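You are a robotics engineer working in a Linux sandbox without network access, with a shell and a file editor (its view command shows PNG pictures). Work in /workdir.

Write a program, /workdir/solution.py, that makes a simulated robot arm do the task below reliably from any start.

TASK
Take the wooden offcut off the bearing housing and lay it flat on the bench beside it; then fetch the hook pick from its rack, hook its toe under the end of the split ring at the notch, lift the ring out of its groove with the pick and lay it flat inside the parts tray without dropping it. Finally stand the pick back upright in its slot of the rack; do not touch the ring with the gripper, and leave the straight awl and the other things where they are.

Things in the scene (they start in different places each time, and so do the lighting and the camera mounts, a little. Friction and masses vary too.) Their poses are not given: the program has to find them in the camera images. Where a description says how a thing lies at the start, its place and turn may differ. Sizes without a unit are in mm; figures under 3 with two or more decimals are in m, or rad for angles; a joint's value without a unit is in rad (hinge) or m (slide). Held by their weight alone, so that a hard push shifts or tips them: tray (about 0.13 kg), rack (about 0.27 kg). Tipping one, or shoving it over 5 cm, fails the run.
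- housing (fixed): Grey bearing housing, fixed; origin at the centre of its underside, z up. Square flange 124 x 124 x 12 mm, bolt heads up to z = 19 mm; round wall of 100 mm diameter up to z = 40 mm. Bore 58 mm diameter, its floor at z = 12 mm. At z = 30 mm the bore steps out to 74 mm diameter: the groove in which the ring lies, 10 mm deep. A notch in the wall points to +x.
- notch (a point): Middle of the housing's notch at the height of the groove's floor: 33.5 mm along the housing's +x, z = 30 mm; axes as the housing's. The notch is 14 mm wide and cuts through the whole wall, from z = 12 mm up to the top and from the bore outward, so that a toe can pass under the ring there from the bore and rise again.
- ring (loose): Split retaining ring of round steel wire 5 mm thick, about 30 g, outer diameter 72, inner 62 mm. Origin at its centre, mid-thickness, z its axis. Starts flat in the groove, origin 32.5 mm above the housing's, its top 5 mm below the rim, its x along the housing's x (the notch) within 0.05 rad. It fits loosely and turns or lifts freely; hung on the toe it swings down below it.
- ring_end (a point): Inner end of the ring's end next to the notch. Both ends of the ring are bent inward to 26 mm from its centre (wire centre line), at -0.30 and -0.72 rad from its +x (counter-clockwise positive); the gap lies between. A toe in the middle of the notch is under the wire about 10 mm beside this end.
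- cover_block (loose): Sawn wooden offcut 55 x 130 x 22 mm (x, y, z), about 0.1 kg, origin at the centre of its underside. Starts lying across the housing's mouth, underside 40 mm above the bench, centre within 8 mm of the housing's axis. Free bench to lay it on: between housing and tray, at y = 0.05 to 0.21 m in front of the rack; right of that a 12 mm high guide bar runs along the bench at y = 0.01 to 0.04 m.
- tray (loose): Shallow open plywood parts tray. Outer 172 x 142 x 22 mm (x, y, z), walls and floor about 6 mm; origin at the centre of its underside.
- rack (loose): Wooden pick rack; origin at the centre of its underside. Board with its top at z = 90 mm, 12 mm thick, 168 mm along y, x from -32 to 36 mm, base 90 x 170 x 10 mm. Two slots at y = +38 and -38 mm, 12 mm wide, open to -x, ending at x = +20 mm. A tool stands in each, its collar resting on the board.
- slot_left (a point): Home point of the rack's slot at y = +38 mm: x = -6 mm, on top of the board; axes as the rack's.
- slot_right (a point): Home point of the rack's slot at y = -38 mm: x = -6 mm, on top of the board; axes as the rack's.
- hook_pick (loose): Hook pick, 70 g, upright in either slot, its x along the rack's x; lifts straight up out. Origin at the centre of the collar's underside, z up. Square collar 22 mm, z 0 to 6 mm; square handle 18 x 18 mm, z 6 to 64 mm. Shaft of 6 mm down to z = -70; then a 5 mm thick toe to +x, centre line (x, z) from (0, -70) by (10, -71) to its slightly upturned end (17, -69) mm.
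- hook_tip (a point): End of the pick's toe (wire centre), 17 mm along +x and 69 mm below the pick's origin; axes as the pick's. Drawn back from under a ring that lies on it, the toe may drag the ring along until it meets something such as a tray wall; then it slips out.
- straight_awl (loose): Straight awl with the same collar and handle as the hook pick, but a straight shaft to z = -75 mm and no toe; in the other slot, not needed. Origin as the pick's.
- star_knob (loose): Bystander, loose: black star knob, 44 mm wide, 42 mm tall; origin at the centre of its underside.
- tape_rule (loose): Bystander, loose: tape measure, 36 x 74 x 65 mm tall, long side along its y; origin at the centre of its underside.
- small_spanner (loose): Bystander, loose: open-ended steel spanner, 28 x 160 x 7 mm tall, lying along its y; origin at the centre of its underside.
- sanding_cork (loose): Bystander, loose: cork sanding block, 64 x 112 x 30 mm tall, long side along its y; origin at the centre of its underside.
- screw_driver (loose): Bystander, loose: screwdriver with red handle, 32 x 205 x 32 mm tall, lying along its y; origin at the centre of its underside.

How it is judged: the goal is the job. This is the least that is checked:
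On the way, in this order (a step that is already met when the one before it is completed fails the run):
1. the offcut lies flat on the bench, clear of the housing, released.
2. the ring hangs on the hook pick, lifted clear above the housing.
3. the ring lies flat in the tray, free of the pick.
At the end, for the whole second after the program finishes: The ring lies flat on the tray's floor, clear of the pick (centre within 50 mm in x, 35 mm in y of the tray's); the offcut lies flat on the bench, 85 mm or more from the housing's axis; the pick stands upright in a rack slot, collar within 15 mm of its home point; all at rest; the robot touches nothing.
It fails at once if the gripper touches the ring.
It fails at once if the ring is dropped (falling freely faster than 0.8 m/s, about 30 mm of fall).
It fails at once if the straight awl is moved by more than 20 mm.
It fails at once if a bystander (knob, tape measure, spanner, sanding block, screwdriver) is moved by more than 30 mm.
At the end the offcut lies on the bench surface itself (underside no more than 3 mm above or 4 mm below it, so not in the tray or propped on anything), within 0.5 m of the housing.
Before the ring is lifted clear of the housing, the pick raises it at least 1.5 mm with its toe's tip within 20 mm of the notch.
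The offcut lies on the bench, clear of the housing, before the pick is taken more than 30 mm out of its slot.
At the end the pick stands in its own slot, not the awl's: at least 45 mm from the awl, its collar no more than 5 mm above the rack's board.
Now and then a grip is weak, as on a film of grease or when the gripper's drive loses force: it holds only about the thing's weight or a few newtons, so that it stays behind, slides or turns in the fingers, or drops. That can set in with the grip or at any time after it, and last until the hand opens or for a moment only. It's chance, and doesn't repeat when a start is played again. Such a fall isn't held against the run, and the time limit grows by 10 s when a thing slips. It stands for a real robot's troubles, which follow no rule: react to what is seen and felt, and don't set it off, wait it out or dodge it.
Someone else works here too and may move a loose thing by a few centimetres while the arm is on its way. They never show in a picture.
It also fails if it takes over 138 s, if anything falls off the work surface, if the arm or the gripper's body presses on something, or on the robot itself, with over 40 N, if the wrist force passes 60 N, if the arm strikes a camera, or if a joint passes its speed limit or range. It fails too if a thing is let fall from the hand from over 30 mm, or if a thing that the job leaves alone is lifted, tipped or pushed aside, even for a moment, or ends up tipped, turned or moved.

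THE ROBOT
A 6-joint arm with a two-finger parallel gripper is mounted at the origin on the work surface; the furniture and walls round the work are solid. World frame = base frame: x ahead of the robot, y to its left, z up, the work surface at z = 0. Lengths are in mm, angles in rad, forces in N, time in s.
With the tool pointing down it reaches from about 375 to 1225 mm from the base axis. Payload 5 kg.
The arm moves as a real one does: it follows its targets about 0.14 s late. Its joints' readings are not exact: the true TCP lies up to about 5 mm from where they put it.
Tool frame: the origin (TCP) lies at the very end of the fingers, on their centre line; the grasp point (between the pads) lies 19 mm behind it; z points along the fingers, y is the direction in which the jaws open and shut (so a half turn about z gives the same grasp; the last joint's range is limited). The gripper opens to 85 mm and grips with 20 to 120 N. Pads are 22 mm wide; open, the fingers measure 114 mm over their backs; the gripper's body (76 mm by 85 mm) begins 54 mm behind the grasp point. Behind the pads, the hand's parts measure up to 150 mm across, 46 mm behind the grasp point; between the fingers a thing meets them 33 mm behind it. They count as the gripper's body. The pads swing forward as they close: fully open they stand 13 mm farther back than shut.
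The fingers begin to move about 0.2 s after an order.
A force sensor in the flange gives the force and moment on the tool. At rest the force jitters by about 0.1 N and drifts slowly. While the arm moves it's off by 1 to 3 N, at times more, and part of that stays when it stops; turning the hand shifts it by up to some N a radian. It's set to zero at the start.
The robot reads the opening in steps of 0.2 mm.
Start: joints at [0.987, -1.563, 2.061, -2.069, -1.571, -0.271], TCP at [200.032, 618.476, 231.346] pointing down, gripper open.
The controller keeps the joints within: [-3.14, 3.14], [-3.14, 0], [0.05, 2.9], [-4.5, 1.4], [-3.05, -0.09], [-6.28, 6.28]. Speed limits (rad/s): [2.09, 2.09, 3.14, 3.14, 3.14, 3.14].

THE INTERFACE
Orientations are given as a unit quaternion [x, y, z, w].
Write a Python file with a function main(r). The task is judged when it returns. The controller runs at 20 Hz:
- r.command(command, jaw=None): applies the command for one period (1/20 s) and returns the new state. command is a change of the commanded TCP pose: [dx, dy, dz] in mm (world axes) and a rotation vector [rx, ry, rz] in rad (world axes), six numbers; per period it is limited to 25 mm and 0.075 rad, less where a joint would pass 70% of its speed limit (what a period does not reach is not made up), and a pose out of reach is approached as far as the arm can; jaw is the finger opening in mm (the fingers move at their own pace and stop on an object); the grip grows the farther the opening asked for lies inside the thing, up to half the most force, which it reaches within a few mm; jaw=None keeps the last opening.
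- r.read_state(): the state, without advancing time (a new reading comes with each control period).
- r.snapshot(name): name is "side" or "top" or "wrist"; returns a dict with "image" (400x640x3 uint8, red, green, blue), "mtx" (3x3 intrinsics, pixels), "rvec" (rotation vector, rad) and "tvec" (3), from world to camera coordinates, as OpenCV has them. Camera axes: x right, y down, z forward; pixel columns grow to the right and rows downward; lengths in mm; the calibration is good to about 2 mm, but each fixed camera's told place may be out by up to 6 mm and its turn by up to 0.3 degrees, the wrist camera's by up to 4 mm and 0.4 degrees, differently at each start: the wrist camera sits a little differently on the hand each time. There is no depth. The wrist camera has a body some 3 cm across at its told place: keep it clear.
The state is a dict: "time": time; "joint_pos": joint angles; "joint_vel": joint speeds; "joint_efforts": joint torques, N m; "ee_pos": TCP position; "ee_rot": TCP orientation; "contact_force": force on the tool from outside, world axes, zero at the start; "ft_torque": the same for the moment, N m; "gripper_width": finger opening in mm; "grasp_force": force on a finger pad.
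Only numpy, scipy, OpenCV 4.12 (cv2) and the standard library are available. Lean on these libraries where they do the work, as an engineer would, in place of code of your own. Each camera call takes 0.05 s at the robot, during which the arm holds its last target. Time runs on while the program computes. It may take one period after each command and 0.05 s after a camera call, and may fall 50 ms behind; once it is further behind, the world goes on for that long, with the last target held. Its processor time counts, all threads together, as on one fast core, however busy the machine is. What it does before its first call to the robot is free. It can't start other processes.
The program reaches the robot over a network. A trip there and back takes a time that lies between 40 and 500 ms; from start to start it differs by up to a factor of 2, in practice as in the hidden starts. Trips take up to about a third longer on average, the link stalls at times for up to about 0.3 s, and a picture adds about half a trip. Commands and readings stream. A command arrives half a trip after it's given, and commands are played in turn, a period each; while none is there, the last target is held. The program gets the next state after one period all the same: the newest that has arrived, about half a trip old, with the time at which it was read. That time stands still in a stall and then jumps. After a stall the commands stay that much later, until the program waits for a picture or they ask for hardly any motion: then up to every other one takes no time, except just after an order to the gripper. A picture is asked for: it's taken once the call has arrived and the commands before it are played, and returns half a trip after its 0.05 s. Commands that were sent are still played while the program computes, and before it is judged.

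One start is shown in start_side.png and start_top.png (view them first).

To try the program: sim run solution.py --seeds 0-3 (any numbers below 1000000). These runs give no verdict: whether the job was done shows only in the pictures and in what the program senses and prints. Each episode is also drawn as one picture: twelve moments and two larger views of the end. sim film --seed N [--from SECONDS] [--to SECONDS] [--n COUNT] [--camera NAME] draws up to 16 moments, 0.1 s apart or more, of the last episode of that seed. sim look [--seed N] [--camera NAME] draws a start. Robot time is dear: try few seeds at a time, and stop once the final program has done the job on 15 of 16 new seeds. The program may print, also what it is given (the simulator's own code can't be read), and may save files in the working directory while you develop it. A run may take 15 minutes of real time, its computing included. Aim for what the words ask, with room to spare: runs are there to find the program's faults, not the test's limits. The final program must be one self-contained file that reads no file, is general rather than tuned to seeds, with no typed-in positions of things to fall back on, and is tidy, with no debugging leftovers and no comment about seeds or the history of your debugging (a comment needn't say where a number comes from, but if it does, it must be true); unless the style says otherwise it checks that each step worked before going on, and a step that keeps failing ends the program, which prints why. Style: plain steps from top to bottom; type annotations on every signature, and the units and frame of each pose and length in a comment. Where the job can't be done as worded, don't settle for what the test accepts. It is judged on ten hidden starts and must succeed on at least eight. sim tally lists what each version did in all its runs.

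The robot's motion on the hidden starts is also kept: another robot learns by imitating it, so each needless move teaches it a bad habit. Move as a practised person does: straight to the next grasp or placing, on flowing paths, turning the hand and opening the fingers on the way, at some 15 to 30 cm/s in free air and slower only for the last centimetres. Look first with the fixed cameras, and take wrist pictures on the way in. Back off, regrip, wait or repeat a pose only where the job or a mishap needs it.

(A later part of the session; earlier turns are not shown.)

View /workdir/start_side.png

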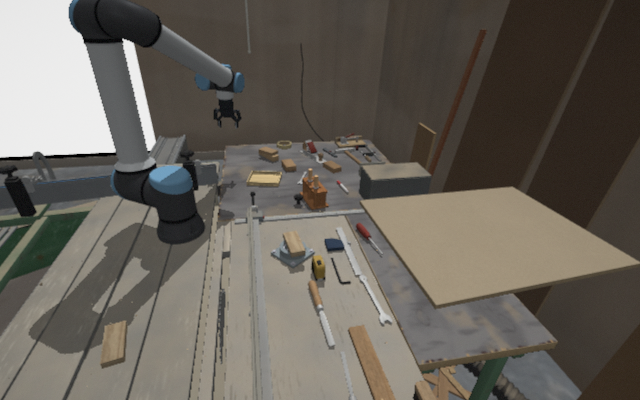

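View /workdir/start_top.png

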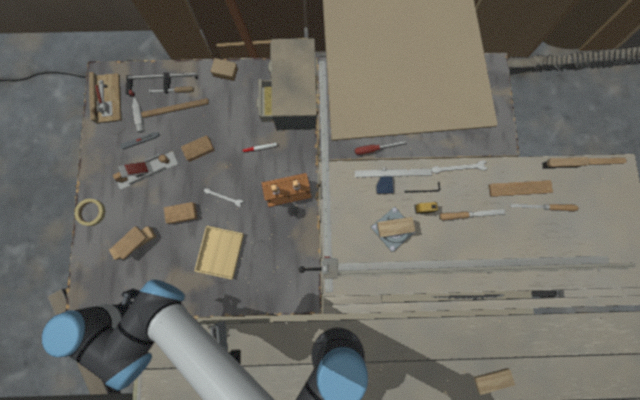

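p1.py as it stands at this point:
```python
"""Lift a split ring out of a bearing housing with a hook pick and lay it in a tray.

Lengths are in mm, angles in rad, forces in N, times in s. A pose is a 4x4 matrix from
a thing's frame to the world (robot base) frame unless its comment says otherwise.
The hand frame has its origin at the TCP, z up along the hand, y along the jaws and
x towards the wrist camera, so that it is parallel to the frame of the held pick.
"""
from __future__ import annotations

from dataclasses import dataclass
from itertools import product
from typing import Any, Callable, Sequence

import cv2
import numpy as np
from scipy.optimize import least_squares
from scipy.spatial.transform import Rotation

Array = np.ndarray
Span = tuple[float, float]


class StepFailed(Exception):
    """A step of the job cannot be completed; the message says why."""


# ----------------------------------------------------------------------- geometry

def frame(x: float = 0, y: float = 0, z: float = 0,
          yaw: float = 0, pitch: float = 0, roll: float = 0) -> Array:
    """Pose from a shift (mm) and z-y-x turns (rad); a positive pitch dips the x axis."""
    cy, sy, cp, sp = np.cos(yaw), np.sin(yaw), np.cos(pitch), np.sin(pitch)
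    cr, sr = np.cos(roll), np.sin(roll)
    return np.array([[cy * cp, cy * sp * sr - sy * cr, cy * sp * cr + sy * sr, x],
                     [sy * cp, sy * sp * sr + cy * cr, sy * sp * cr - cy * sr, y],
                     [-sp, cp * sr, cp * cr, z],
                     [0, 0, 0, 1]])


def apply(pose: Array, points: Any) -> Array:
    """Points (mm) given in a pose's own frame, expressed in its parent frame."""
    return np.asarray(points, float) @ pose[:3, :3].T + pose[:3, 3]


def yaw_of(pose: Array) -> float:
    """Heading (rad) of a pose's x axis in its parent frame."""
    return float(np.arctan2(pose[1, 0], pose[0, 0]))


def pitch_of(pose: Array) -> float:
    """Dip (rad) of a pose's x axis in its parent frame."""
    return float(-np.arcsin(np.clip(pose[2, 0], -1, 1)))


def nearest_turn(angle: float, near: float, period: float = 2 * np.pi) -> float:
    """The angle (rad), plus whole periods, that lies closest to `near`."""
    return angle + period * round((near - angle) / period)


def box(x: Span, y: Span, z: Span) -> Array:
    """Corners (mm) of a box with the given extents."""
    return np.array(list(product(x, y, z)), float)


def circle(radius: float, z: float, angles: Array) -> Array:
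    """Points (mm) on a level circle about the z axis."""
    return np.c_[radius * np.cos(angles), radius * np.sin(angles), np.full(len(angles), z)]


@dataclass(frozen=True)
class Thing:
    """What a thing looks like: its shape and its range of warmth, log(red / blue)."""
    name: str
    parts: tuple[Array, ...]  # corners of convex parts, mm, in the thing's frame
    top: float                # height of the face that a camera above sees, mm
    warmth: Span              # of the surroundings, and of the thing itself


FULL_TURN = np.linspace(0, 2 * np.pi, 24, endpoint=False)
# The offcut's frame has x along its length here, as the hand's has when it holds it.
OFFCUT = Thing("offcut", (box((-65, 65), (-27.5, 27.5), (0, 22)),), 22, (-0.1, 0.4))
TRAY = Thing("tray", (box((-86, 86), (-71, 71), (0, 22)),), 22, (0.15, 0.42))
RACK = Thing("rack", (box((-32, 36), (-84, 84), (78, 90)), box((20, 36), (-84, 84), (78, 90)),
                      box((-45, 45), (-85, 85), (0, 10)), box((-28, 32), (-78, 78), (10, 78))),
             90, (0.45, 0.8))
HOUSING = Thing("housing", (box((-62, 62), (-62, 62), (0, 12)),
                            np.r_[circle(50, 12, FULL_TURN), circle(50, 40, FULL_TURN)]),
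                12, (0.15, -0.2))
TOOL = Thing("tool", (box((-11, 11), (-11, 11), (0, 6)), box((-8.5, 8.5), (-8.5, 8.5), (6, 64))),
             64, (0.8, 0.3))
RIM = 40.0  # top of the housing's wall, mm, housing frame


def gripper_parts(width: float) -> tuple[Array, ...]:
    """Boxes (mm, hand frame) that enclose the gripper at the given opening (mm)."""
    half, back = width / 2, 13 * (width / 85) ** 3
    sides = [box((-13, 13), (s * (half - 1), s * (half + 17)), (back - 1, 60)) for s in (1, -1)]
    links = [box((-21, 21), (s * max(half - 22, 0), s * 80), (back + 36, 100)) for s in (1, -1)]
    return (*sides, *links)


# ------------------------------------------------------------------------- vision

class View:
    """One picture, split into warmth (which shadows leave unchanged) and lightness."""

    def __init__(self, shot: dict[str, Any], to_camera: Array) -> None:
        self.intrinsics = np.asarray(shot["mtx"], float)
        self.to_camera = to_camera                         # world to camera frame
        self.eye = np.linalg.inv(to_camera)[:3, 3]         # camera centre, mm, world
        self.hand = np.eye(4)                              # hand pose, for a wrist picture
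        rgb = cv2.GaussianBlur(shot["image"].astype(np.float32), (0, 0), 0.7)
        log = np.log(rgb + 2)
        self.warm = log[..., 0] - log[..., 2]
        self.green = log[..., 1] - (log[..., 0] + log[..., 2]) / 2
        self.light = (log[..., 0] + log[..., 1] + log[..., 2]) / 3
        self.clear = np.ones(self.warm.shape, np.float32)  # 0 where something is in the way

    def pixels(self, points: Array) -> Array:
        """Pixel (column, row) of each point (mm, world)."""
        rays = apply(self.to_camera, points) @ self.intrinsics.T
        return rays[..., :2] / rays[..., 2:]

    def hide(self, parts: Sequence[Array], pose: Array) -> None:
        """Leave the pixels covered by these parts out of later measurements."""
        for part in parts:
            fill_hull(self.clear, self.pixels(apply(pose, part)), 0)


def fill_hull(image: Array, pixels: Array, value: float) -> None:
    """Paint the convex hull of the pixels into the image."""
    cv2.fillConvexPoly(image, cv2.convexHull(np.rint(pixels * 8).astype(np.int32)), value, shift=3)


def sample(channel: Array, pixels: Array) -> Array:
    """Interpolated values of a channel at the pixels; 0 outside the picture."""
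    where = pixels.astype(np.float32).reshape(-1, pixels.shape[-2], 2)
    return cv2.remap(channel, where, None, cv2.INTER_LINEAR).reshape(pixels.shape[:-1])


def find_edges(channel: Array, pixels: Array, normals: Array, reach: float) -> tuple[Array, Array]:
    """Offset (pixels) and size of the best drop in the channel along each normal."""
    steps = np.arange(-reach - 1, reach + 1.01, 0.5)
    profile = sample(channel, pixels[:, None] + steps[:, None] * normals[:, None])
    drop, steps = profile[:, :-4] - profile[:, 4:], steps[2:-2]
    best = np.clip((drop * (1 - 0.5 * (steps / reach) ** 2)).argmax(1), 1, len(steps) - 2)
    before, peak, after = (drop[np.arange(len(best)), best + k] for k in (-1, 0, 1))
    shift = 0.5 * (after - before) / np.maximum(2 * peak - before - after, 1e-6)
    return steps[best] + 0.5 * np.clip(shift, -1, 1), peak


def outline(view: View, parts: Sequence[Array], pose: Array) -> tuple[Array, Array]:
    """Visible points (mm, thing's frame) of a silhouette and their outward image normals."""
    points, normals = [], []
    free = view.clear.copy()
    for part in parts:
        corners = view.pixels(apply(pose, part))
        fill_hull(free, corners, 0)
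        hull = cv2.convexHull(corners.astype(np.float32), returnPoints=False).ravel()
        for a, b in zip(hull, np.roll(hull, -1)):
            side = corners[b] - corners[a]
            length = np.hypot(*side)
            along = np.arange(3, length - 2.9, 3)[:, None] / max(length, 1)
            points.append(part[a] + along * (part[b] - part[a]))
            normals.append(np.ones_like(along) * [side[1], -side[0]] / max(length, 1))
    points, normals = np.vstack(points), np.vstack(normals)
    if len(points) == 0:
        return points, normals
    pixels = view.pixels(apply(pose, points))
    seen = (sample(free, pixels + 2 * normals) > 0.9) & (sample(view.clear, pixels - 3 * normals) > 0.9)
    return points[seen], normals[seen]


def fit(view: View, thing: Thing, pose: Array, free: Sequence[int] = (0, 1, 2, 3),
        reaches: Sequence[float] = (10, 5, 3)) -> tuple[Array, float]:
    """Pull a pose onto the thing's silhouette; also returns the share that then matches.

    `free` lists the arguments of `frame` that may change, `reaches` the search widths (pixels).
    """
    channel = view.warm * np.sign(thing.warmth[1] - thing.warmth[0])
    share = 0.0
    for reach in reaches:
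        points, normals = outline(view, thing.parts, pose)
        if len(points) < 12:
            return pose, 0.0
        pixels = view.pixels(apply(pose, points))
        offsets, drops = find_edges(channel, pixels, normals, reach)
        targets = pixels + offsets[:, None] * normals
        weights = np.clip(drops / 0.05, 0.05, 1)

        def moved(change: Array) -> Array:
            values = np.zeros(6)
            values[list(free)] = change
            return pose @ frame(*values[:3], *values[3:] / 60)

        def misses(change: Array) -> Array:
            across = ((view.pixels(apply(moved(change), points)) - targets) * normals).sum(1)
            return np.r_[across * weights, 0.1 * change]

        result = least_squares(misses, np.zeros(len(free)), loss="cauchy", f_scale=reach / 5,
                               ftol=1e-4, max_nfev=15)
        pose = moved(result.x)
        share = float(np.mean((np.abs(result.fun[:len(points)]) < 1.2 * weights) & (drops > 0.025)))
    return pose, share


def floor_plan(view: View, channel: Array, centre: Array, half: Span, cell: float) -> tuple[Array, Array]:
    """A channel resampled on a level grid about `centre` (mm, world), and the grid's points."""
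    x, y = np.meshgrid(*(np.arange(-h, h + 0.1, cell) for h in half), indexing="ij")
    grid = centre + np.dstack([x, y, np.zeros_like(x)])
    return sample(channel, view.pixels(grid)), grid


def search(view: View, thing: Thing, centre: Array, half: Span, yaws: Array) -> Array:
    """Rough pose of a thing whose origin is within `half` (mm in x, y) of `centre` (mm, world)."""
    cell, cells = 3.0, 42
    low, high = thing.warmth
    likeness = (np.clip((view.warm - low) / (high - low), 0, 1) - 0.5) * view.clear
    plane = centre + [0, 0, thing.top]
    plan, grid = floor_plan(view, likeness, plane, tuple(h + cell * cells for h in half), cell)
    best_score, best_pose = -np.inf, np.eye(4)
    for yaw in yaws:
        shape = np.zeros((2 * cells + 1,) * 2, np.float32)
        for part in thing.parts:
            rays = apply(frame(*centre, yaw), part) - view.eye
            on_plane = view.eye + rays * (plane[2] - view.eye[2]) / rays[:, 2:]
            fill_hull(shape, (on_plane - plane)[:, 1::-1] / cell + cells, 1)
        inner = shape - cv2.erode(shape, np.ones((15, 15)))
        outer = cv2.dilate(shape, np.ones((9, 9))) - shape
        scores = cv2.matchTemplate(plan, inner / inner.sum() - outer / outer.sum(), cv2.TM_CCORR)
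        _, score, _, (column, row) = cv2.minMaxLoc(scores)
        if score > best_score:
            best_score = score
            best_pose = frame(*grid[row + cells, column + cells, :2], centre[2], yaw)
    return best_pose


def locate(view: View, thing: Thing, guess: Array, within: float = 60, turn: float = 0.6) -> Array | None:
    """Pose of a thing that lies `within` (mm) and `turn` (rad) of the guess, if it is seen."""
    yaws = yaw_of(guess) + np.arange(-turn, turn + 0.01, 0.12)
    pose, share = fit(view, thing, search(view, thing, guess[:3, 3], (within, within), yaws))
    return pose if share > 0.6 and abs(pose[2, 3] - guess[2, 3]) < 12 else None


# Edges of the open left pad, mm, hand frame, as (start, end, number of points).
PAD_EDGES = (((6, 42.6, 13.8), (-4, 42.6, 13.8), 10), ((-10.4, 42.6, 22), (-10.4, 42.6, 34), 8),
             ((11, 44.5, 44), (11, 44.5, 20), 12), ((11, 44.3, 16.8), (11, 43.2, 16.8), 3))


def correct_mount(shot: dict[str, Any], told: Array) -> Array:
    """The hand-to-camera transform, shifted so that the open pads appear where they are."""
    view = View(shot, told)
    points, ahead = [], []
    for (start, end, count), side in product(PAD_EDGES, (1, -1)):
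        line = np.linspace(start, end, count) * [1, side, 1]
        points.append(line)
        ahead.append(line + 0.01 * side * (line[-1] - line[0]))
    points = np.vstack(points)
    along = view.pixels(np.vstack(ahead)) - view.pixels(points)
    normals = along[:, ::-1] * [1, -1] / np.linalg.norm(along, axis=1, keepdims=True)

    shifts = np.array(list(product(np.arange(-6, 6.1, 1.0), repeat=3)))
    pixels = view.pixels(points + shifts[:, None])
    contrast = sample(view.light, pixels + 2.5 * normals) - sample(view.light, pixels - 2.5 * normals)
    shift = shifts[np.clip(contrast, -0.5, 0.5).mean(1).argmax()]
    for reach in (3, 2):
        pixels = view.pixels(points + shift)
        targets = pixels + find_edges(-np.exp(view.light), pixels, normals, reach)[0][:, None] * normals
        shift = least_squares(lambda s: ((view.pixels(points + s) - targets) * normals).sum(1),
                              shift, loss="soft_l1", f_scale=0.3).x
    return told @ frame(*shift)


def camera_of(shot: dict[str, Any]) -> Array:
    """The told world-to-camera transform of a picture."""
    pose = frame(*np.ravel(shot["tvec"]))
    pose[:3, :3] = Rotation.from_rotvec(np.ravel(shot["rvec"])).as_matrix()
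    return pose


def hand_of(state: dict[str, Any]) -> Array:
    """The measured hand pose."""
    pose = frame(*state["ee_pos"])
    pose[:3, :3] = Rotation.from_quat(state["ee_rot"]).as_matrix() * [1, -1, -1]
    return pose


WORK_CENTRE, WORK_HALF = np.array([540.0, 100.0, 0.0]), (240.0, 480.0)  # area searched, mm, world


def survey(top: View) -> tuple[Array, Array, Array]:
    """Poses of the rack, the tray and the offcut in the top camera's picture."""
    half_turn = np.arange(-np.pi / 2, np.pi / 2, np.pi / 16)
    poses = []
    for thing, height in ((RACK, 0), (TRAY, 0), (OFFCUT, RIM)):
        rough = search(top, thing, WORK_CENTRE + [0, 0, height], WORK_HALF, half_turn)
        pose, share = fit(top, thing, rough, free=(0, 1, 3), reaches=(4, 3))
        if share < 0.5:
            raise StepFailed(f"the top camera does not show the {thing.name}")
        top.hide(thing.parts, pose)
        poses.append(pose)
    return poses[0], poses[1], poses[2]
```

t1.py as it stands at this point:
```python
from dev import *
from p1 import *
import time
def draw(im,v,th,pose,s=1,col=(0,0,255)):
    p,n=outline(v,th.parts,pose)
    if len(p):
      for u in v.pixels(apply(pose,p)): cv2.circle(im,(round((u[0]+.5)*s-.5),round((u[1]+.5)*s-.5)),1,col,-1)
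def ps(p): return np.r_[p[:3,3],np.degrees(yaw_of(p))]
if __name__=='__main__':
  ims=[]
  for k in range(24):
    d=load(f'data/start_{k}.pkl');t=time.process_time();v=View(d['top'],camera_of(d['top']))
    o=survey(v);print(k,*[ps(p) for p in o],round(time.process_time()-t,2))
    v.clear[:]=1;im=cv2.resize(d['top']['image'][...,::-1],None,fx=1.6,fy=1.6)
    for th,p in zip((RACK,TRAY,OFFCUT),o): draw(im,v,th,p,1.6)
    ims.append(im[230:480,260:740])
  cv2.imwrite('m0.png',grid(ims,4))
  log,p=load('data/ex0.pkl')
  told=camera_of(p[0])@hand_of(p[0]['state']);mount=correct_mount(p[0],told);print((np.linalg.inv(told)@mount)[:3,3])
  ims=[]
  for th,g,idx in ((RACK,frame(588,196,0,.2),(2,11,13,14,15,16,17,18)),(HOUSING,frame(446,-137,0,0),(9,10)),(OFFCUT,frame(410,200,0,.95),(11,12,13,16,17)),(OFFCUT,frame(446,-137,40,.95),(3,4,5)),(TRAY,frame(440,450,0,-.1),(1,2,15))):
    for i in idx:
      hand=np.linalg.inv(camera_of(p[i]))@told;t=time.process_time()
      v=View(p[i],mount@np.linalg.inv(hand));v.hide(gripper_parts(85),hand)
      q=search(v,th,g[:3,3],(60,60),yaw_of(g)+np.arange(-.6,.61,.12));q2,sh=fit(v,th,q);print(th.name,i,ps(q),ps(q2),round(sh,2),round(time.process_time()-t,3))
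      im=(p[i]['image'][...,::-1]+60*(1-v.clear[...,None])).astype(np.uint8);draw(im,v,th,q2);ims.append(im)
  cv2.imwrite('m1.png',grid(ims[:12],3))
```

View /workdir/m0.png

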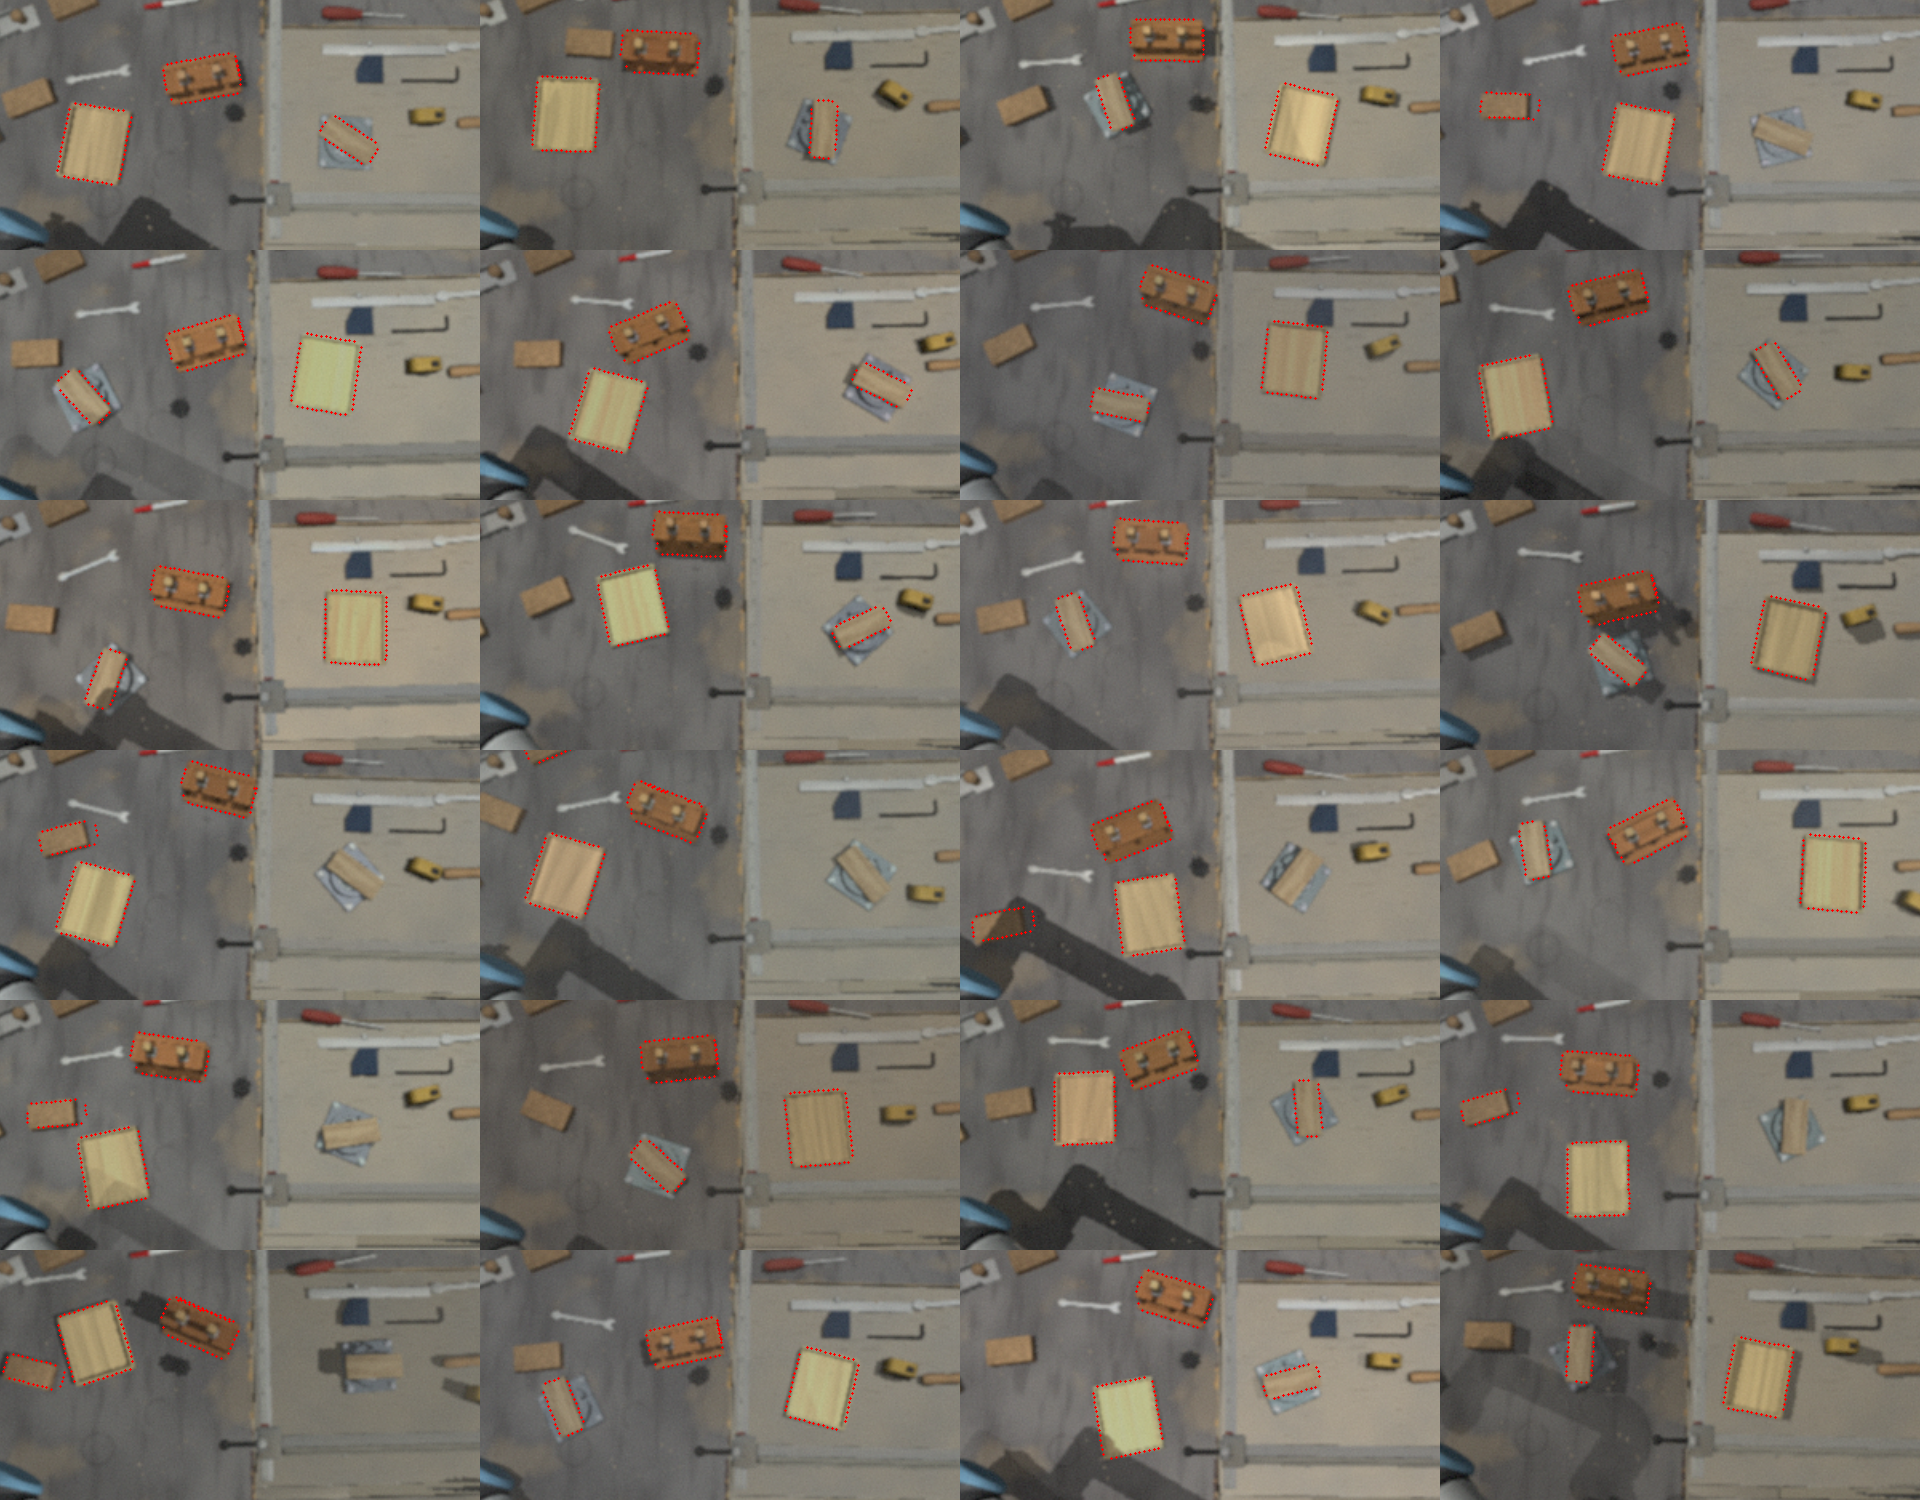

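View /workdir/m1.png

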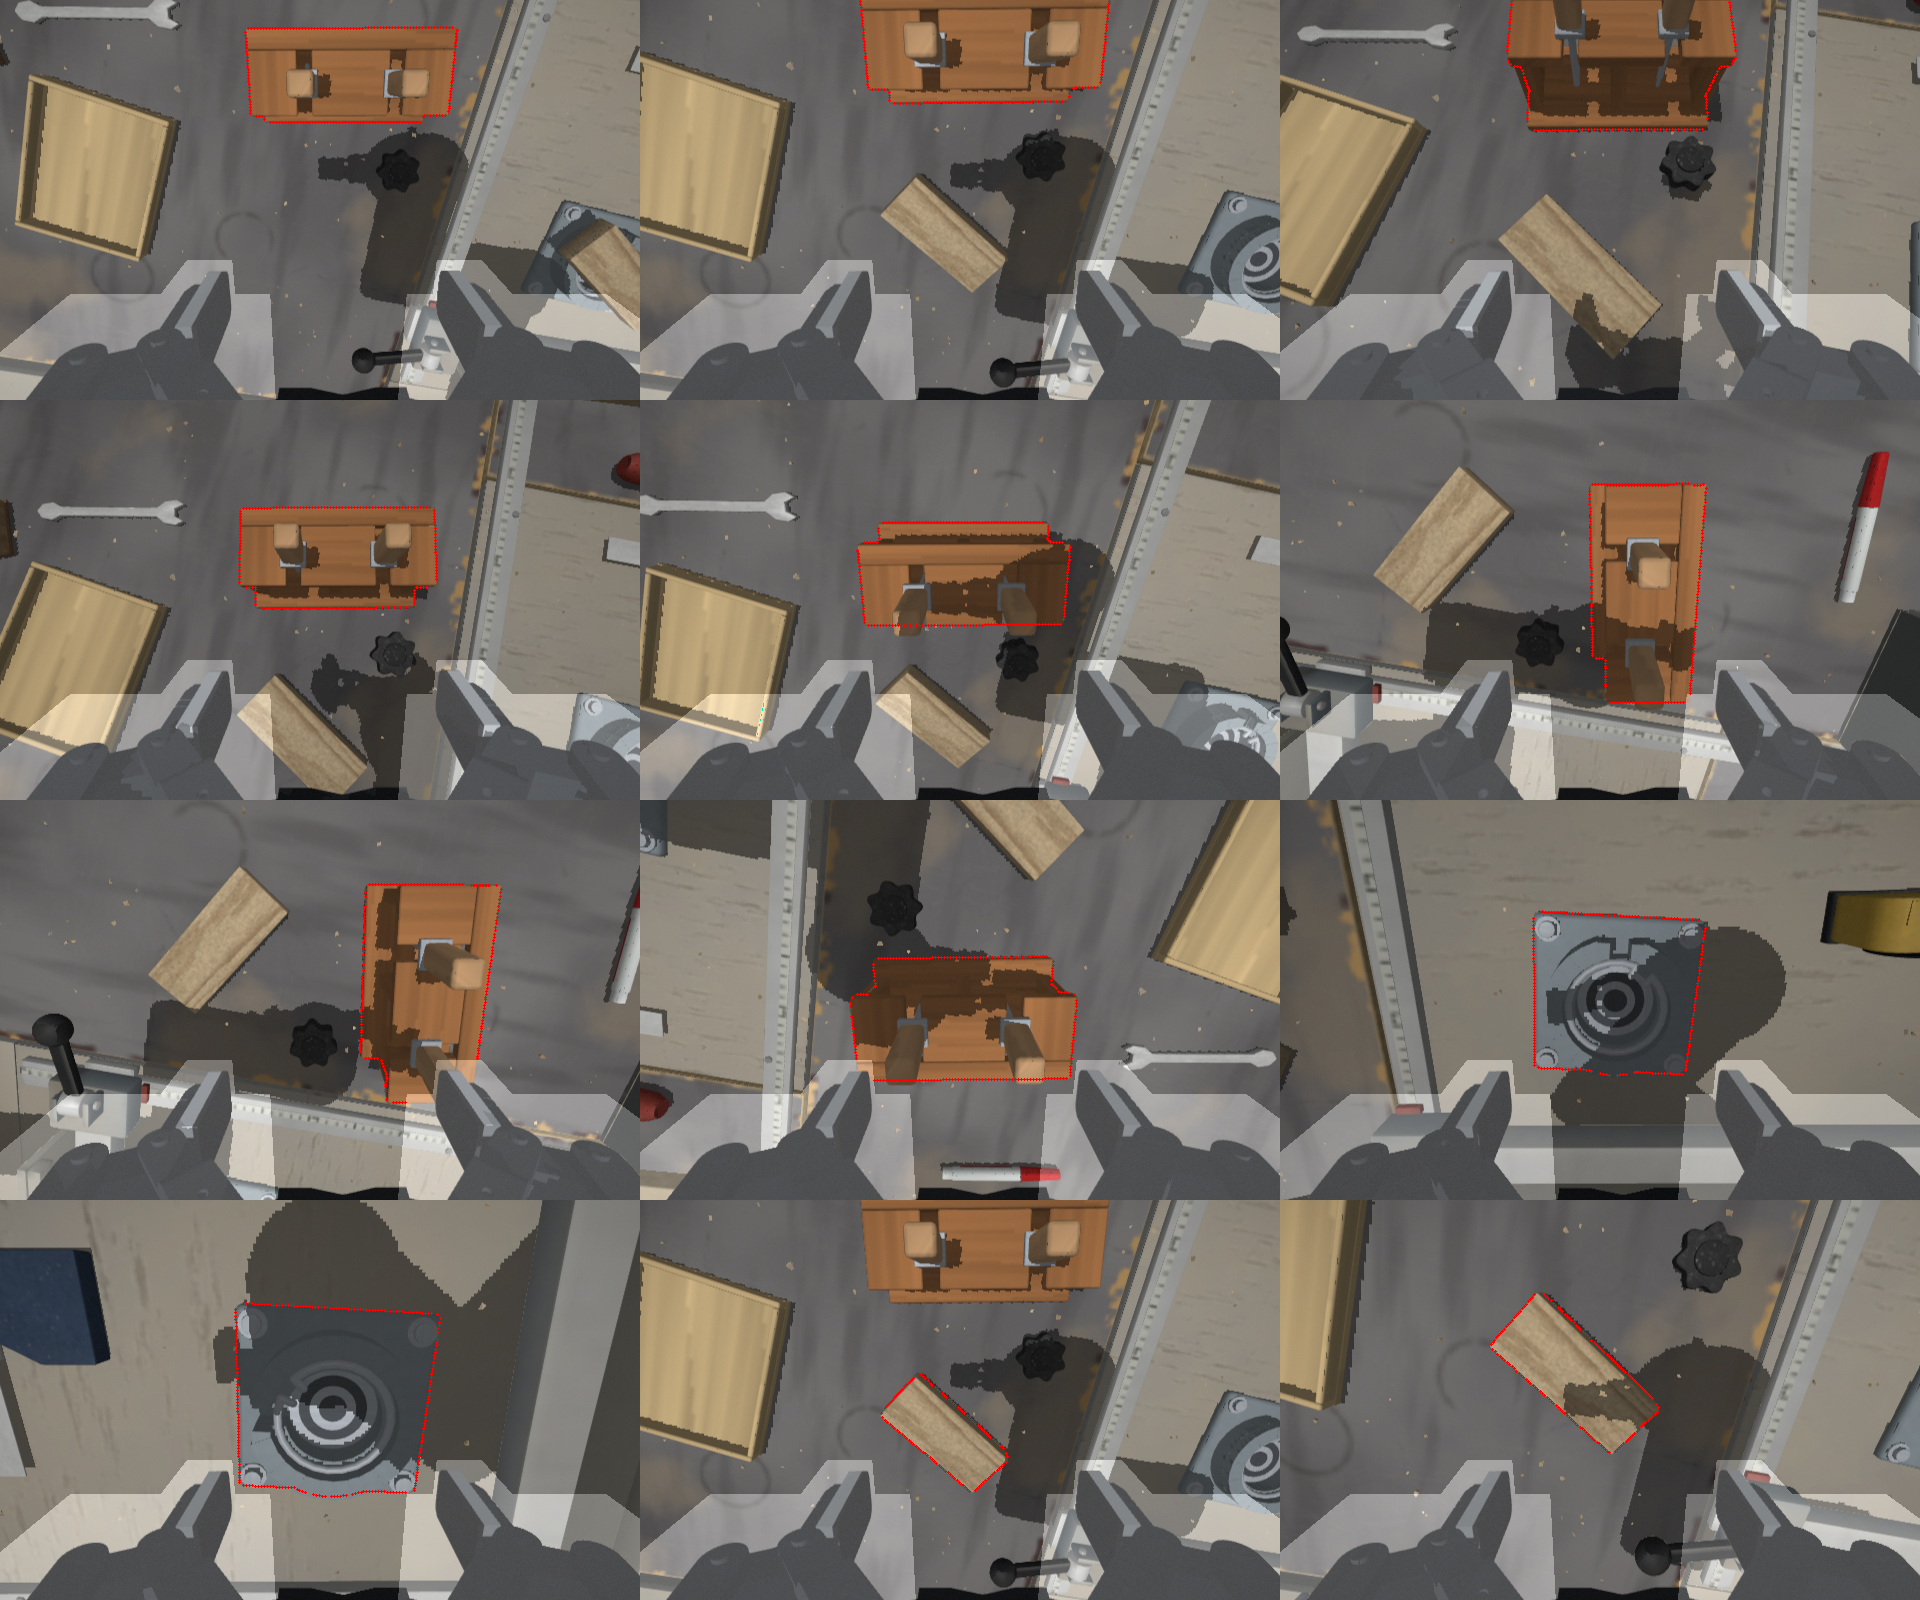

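```bash
cd /workdir; python3 - <<'E'
s=open('p1.py').read()
s=s.replace("""        targets = pixels + offsets[:, None] * normals
        weights""","""        targets = pixels + offsets[:, None] * normals
        # Blur lets the lighter side's colour spill over an edge.
        spill = sample(view.light, targets - 1.5 * normals) - sample(view.light, targets + 1.5 * normals)
        targets -= 0.55 * spill[:, None] * normals
        weights""")
s=s[:s.index("def survey")]+'''def survey(top: View) -> tuple[Array, Array, Array]:
    """Poses of the rack, the tray and the offcut in the top camera's picture."""
    def find(thing: Thing, height: float) -> tuple[Array, float]:
        yaws = np.arange(-np.pi / 2, np.pi / 2, np.pi / 16)
        rough = search(top, thing, WORK_CENTRE + [0, 0, height], WORK_HALF, yaws)
        pose, share = fit(top, thing, rough, free=(0, 1, 3), reaches=(4, 3))
        top.hide(thing.parts, pose)
        return pose, share

    def flank_warmth(found: tuple[Array, float]) -> float:
        flanks = box((-15, 0, 15), (-50, -42, 42, 50), (0,))
        return float(sample(top.warm, top.pixels(apply(found[0], flanks))).mean())

    rack, tray = find(RACK, 0), find(TRAY, 0)
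    # Of the wooden blocks, the offcut is the one with the bluish housing on both sides.
    offcut = min((find(OFFCUT, RIM) for _ in range(4)), key=flank_warmth)
    for thing, (_, share) in ((RACK, rack), (TRAY, tray), (OFFCUT, offcut)):
        if share < 0.5:
            raise StepFailed(f"the top camera does not show the {thing.name}")
    return rack[0], tray[0], offcut[0]


GUIDE_BAR, FREE_STRIP = (10.0, 40.0), (50.0, 210.0)  # extents in y, mm, world, as the task gives them


def free_spot(top: View, housing: Array, tray: Array, rack: Array, yaw: float) -> Array:
    """Pose for the offcut on clear bench near the housing, turned little from `yaw` (rad)."""
    cell = 4.0
    warm, grid = floor_plan(top, top.warm, WORK_CENTRE, (WORK_HALF[0] + 40, WORK_HALF[1] + 100), cell)
    light = sample(top.light, top.pixels(grid))
    x, y = grid[..., 0], grid[..., 1]

    def footprint(pose: Array, half: Span) -> Array:
        local = apply(np.linalg.inv(pose), grid)
        return (np.abs(local[..., 0]) < half[0]) & (np.abs(local[..., 1]) < half[1])

    def distance_to(blocked: Array) -> Array:
        return cell * cv2.distanceTransform((~blocked).astype(np.uint8), cv2.DIST_L2, 5)

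    # Anything much lighter, darker or warmer than the bench round it is an obstacle.
    level = np.clip(45 * light, 0, 255).astype(np.uint8)
    odd = (np.abs(light - cv2.medianBlur(level, 31) / 45) > 0.3) | (warm > 0.42) | (warm < -0.25)
    low = footprint(tray, (86, 71)) | footprint(housing, (62, 62)) | ((y > GUIDE_BAR[0]) & (y < GUIDE_BAR[1]))
    odd &= distance_to(low) > 12
    odd = cv2.morphologyEx(odd.astype(np.uint8), cv2.MORPH_OPEN, np.ones((2, 2))) > 0
    to_rack = distance_to(footprint(rack, (45, 85)))
    to_any, to_tall = np.minimum(distance_to(odd | low), to_rack), np.minimum(distance_to(odd), to_rack)

    away = np.hypot(x - housing[0, 3], y - housing[1, 3])
    allowed = (np.hypot(x, y) > 400) & (np.abs(x - WORK_CENTRE[0]) < WORK_HALF[0] - 70) & (away < 440)
    merit = -0.04 * away - 0.08 * np.abs(y - np.clip(y, FREE_STRIP[0] + 40, FREE_STRIP[1])) - 10 * (y < 0)
    at_bench = np.r_[box(np.linspace(-65, 65, 7), (-27.5, 0, 27.5), (0,)), box((-11, 11), (-52, 52), (0,))]
    knuckles = box((-20, 20), (-65, 65), (0,))
    cells = np.argwhere(allowed)[::3]
    best_score, best_pose, best_room = -np.inf, np.eye(4), 0.0
    for turn in np.arange(-np.pi / 2, np.pi / 2, np.pi / 12):
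        room = np.full(len(cells), 28.0)
        for distance, points in ((to_any, at_bench), (to_tall, knuckles), (to_rack, np.array([[90, 0, 0]]))):
            offsets = apply(frame(yaw=yaw + turn), points)[:, :2] / cell
            room = np.minimum(room, sample(distance, (cells[:, None] + offsets)[..., ::-1]).min(1))
        score = 1.5 * room + merit[tuple(cells.T)] - 5 * abs(turn)
        k = int(score.argmax())
        if score[k] > best_score:
            best_score, best_room = score[k], room[k]
            best_pose = frame(*grid[tuple(cells[k])], yaw + turn)
    if best_room < 10:
        raise StepFailed("no clear bench for the offcut near the housing")
    free_spot.dbg = (odd, low, grid, best_room)
    return best_pose
'''
open('p1.py','w').write(s)
E
cat > t2.py <<'E'
from t1 import *
ims=[]
for k in range(24):
    d=load(f'data/start_{k}.pkl');t=time.process_time();v=View(d['top'],camera_of(d['top']))
    o=survey(v);v.clear[:]=1;v.hide(OFFCUT.parts,o[2]);h=search(v,HOUSING,o[2][:3,3]*[1,1,0],(12,12),np.arange(0,1.57,.1));v.clear[:]=1
    sp=free_spot(v,h,o[1],o[0],yaw_of(o[2]));odd,low,g,room=free_spot.dbg
    print(k,ps(o[2]),ps(sp),room,round(time.process_time()-t,2))
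    im=cv2.resize(d['top']['image'][...,::-1],None,fx=1.6,fy=1.6)
    for u in v.pixels(g[odd]): im[min(639,int(u[1]*1.6)),int(u[0]*1.6)]=(255,0,255)
    for th,p in zip((OFFCUT,OFFCUT,HOUSING),(o[2],sp,h)): draw(im,v,th,p,1.6,(0,255,0))
    ims.append(im[230:480,260:740])
cv2.imwrite('m0.png',grid(ims,4))
E
python3 t1.py | tail -21; python3 t2.py
```

View /workdir/m0.png

```text
0 [591.92 195.97   0.    10.93] [438.73 451.18   0.    -8.43] [ 446.48 -140.81   40.     57.  ] 0.15
1 [622.49 228.15   0.    -4.2 ] [482.49 456.02   0.    -3.11] [ 432.69 -143.56   40.     -5.26] 0.14
2 [674.09 171.85   0.    -2.25] [ 461.17 -143.12    0.    -15.51] [522.98 298.8   40.    18.92] 0.15
3 [644.34 165.58   0.    11.1 ] [418.87 196.64   0.   -11.62] [ 434.2  -140.49   40.     68.44] 0.14
4 [563.96 164.4    0.    14.73] [ 483.98 -113.1     0.    -11.71] [446.28 444.89  40.    41.89] 0.14
5 [576.68 260.94   0.    22.53] [394.01 362.13   0.   -16.08] [ 438.29 -280.59   40.     62.11] 0.14
0 [ 446.48 -140.81   40.     57.  ] [412. 172.   0.  57.] 28.0 0.18
1 [ 432.69 -143.56   40.     -5.26] [416.   136.     0.    -5.26] 28.0 0.17
2 [522.98 298.8   40.    18.92] [428.   152.     0.    18.92] 28.0 0.18
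3 [ 434.2  -140.49   40.     68.44] [580.   -88.     0.    53.44] 28.0 0.16
4 [446.28 444.89  40.    41.89] [416.   128.     0.    41.89] 28.0 0.17
5 [ 438.29 -280.59   40.     62.11] [420.   144.     0.    62.11] 28.0 0.17
Traceback (most recent call last):
  File "/workdir/t1.py", line 13, in <module>
    o=survey(v);print(k,*[ps(p) for p in o],round(time.process_time()-t,2))
  File "/workdir/p1.py", line 312, in survey
    raise StepFailed(f"the top camera does not show the {thing.name}")
p1.StepFailed: the top camera does not show the offcut
Traceback (most recent call last):
  File "/workdir/t2.py", line 5, in <module>
    o=survey(v);v.clear[:]=1;v.hide(OFFCUT.parts,o[2]);h=search(v,HOUSING,o[2][:3,3]*[1,1,0],(12,12),np.arange(0,1.57,.1));v.clear[:]=1
  File "/workdir/p1.py", line 312, in survey
    raise StepFailed(f"the top camera does not show the {thing.name}")
p1.StepFailed: the top camera does not show the offcut
```

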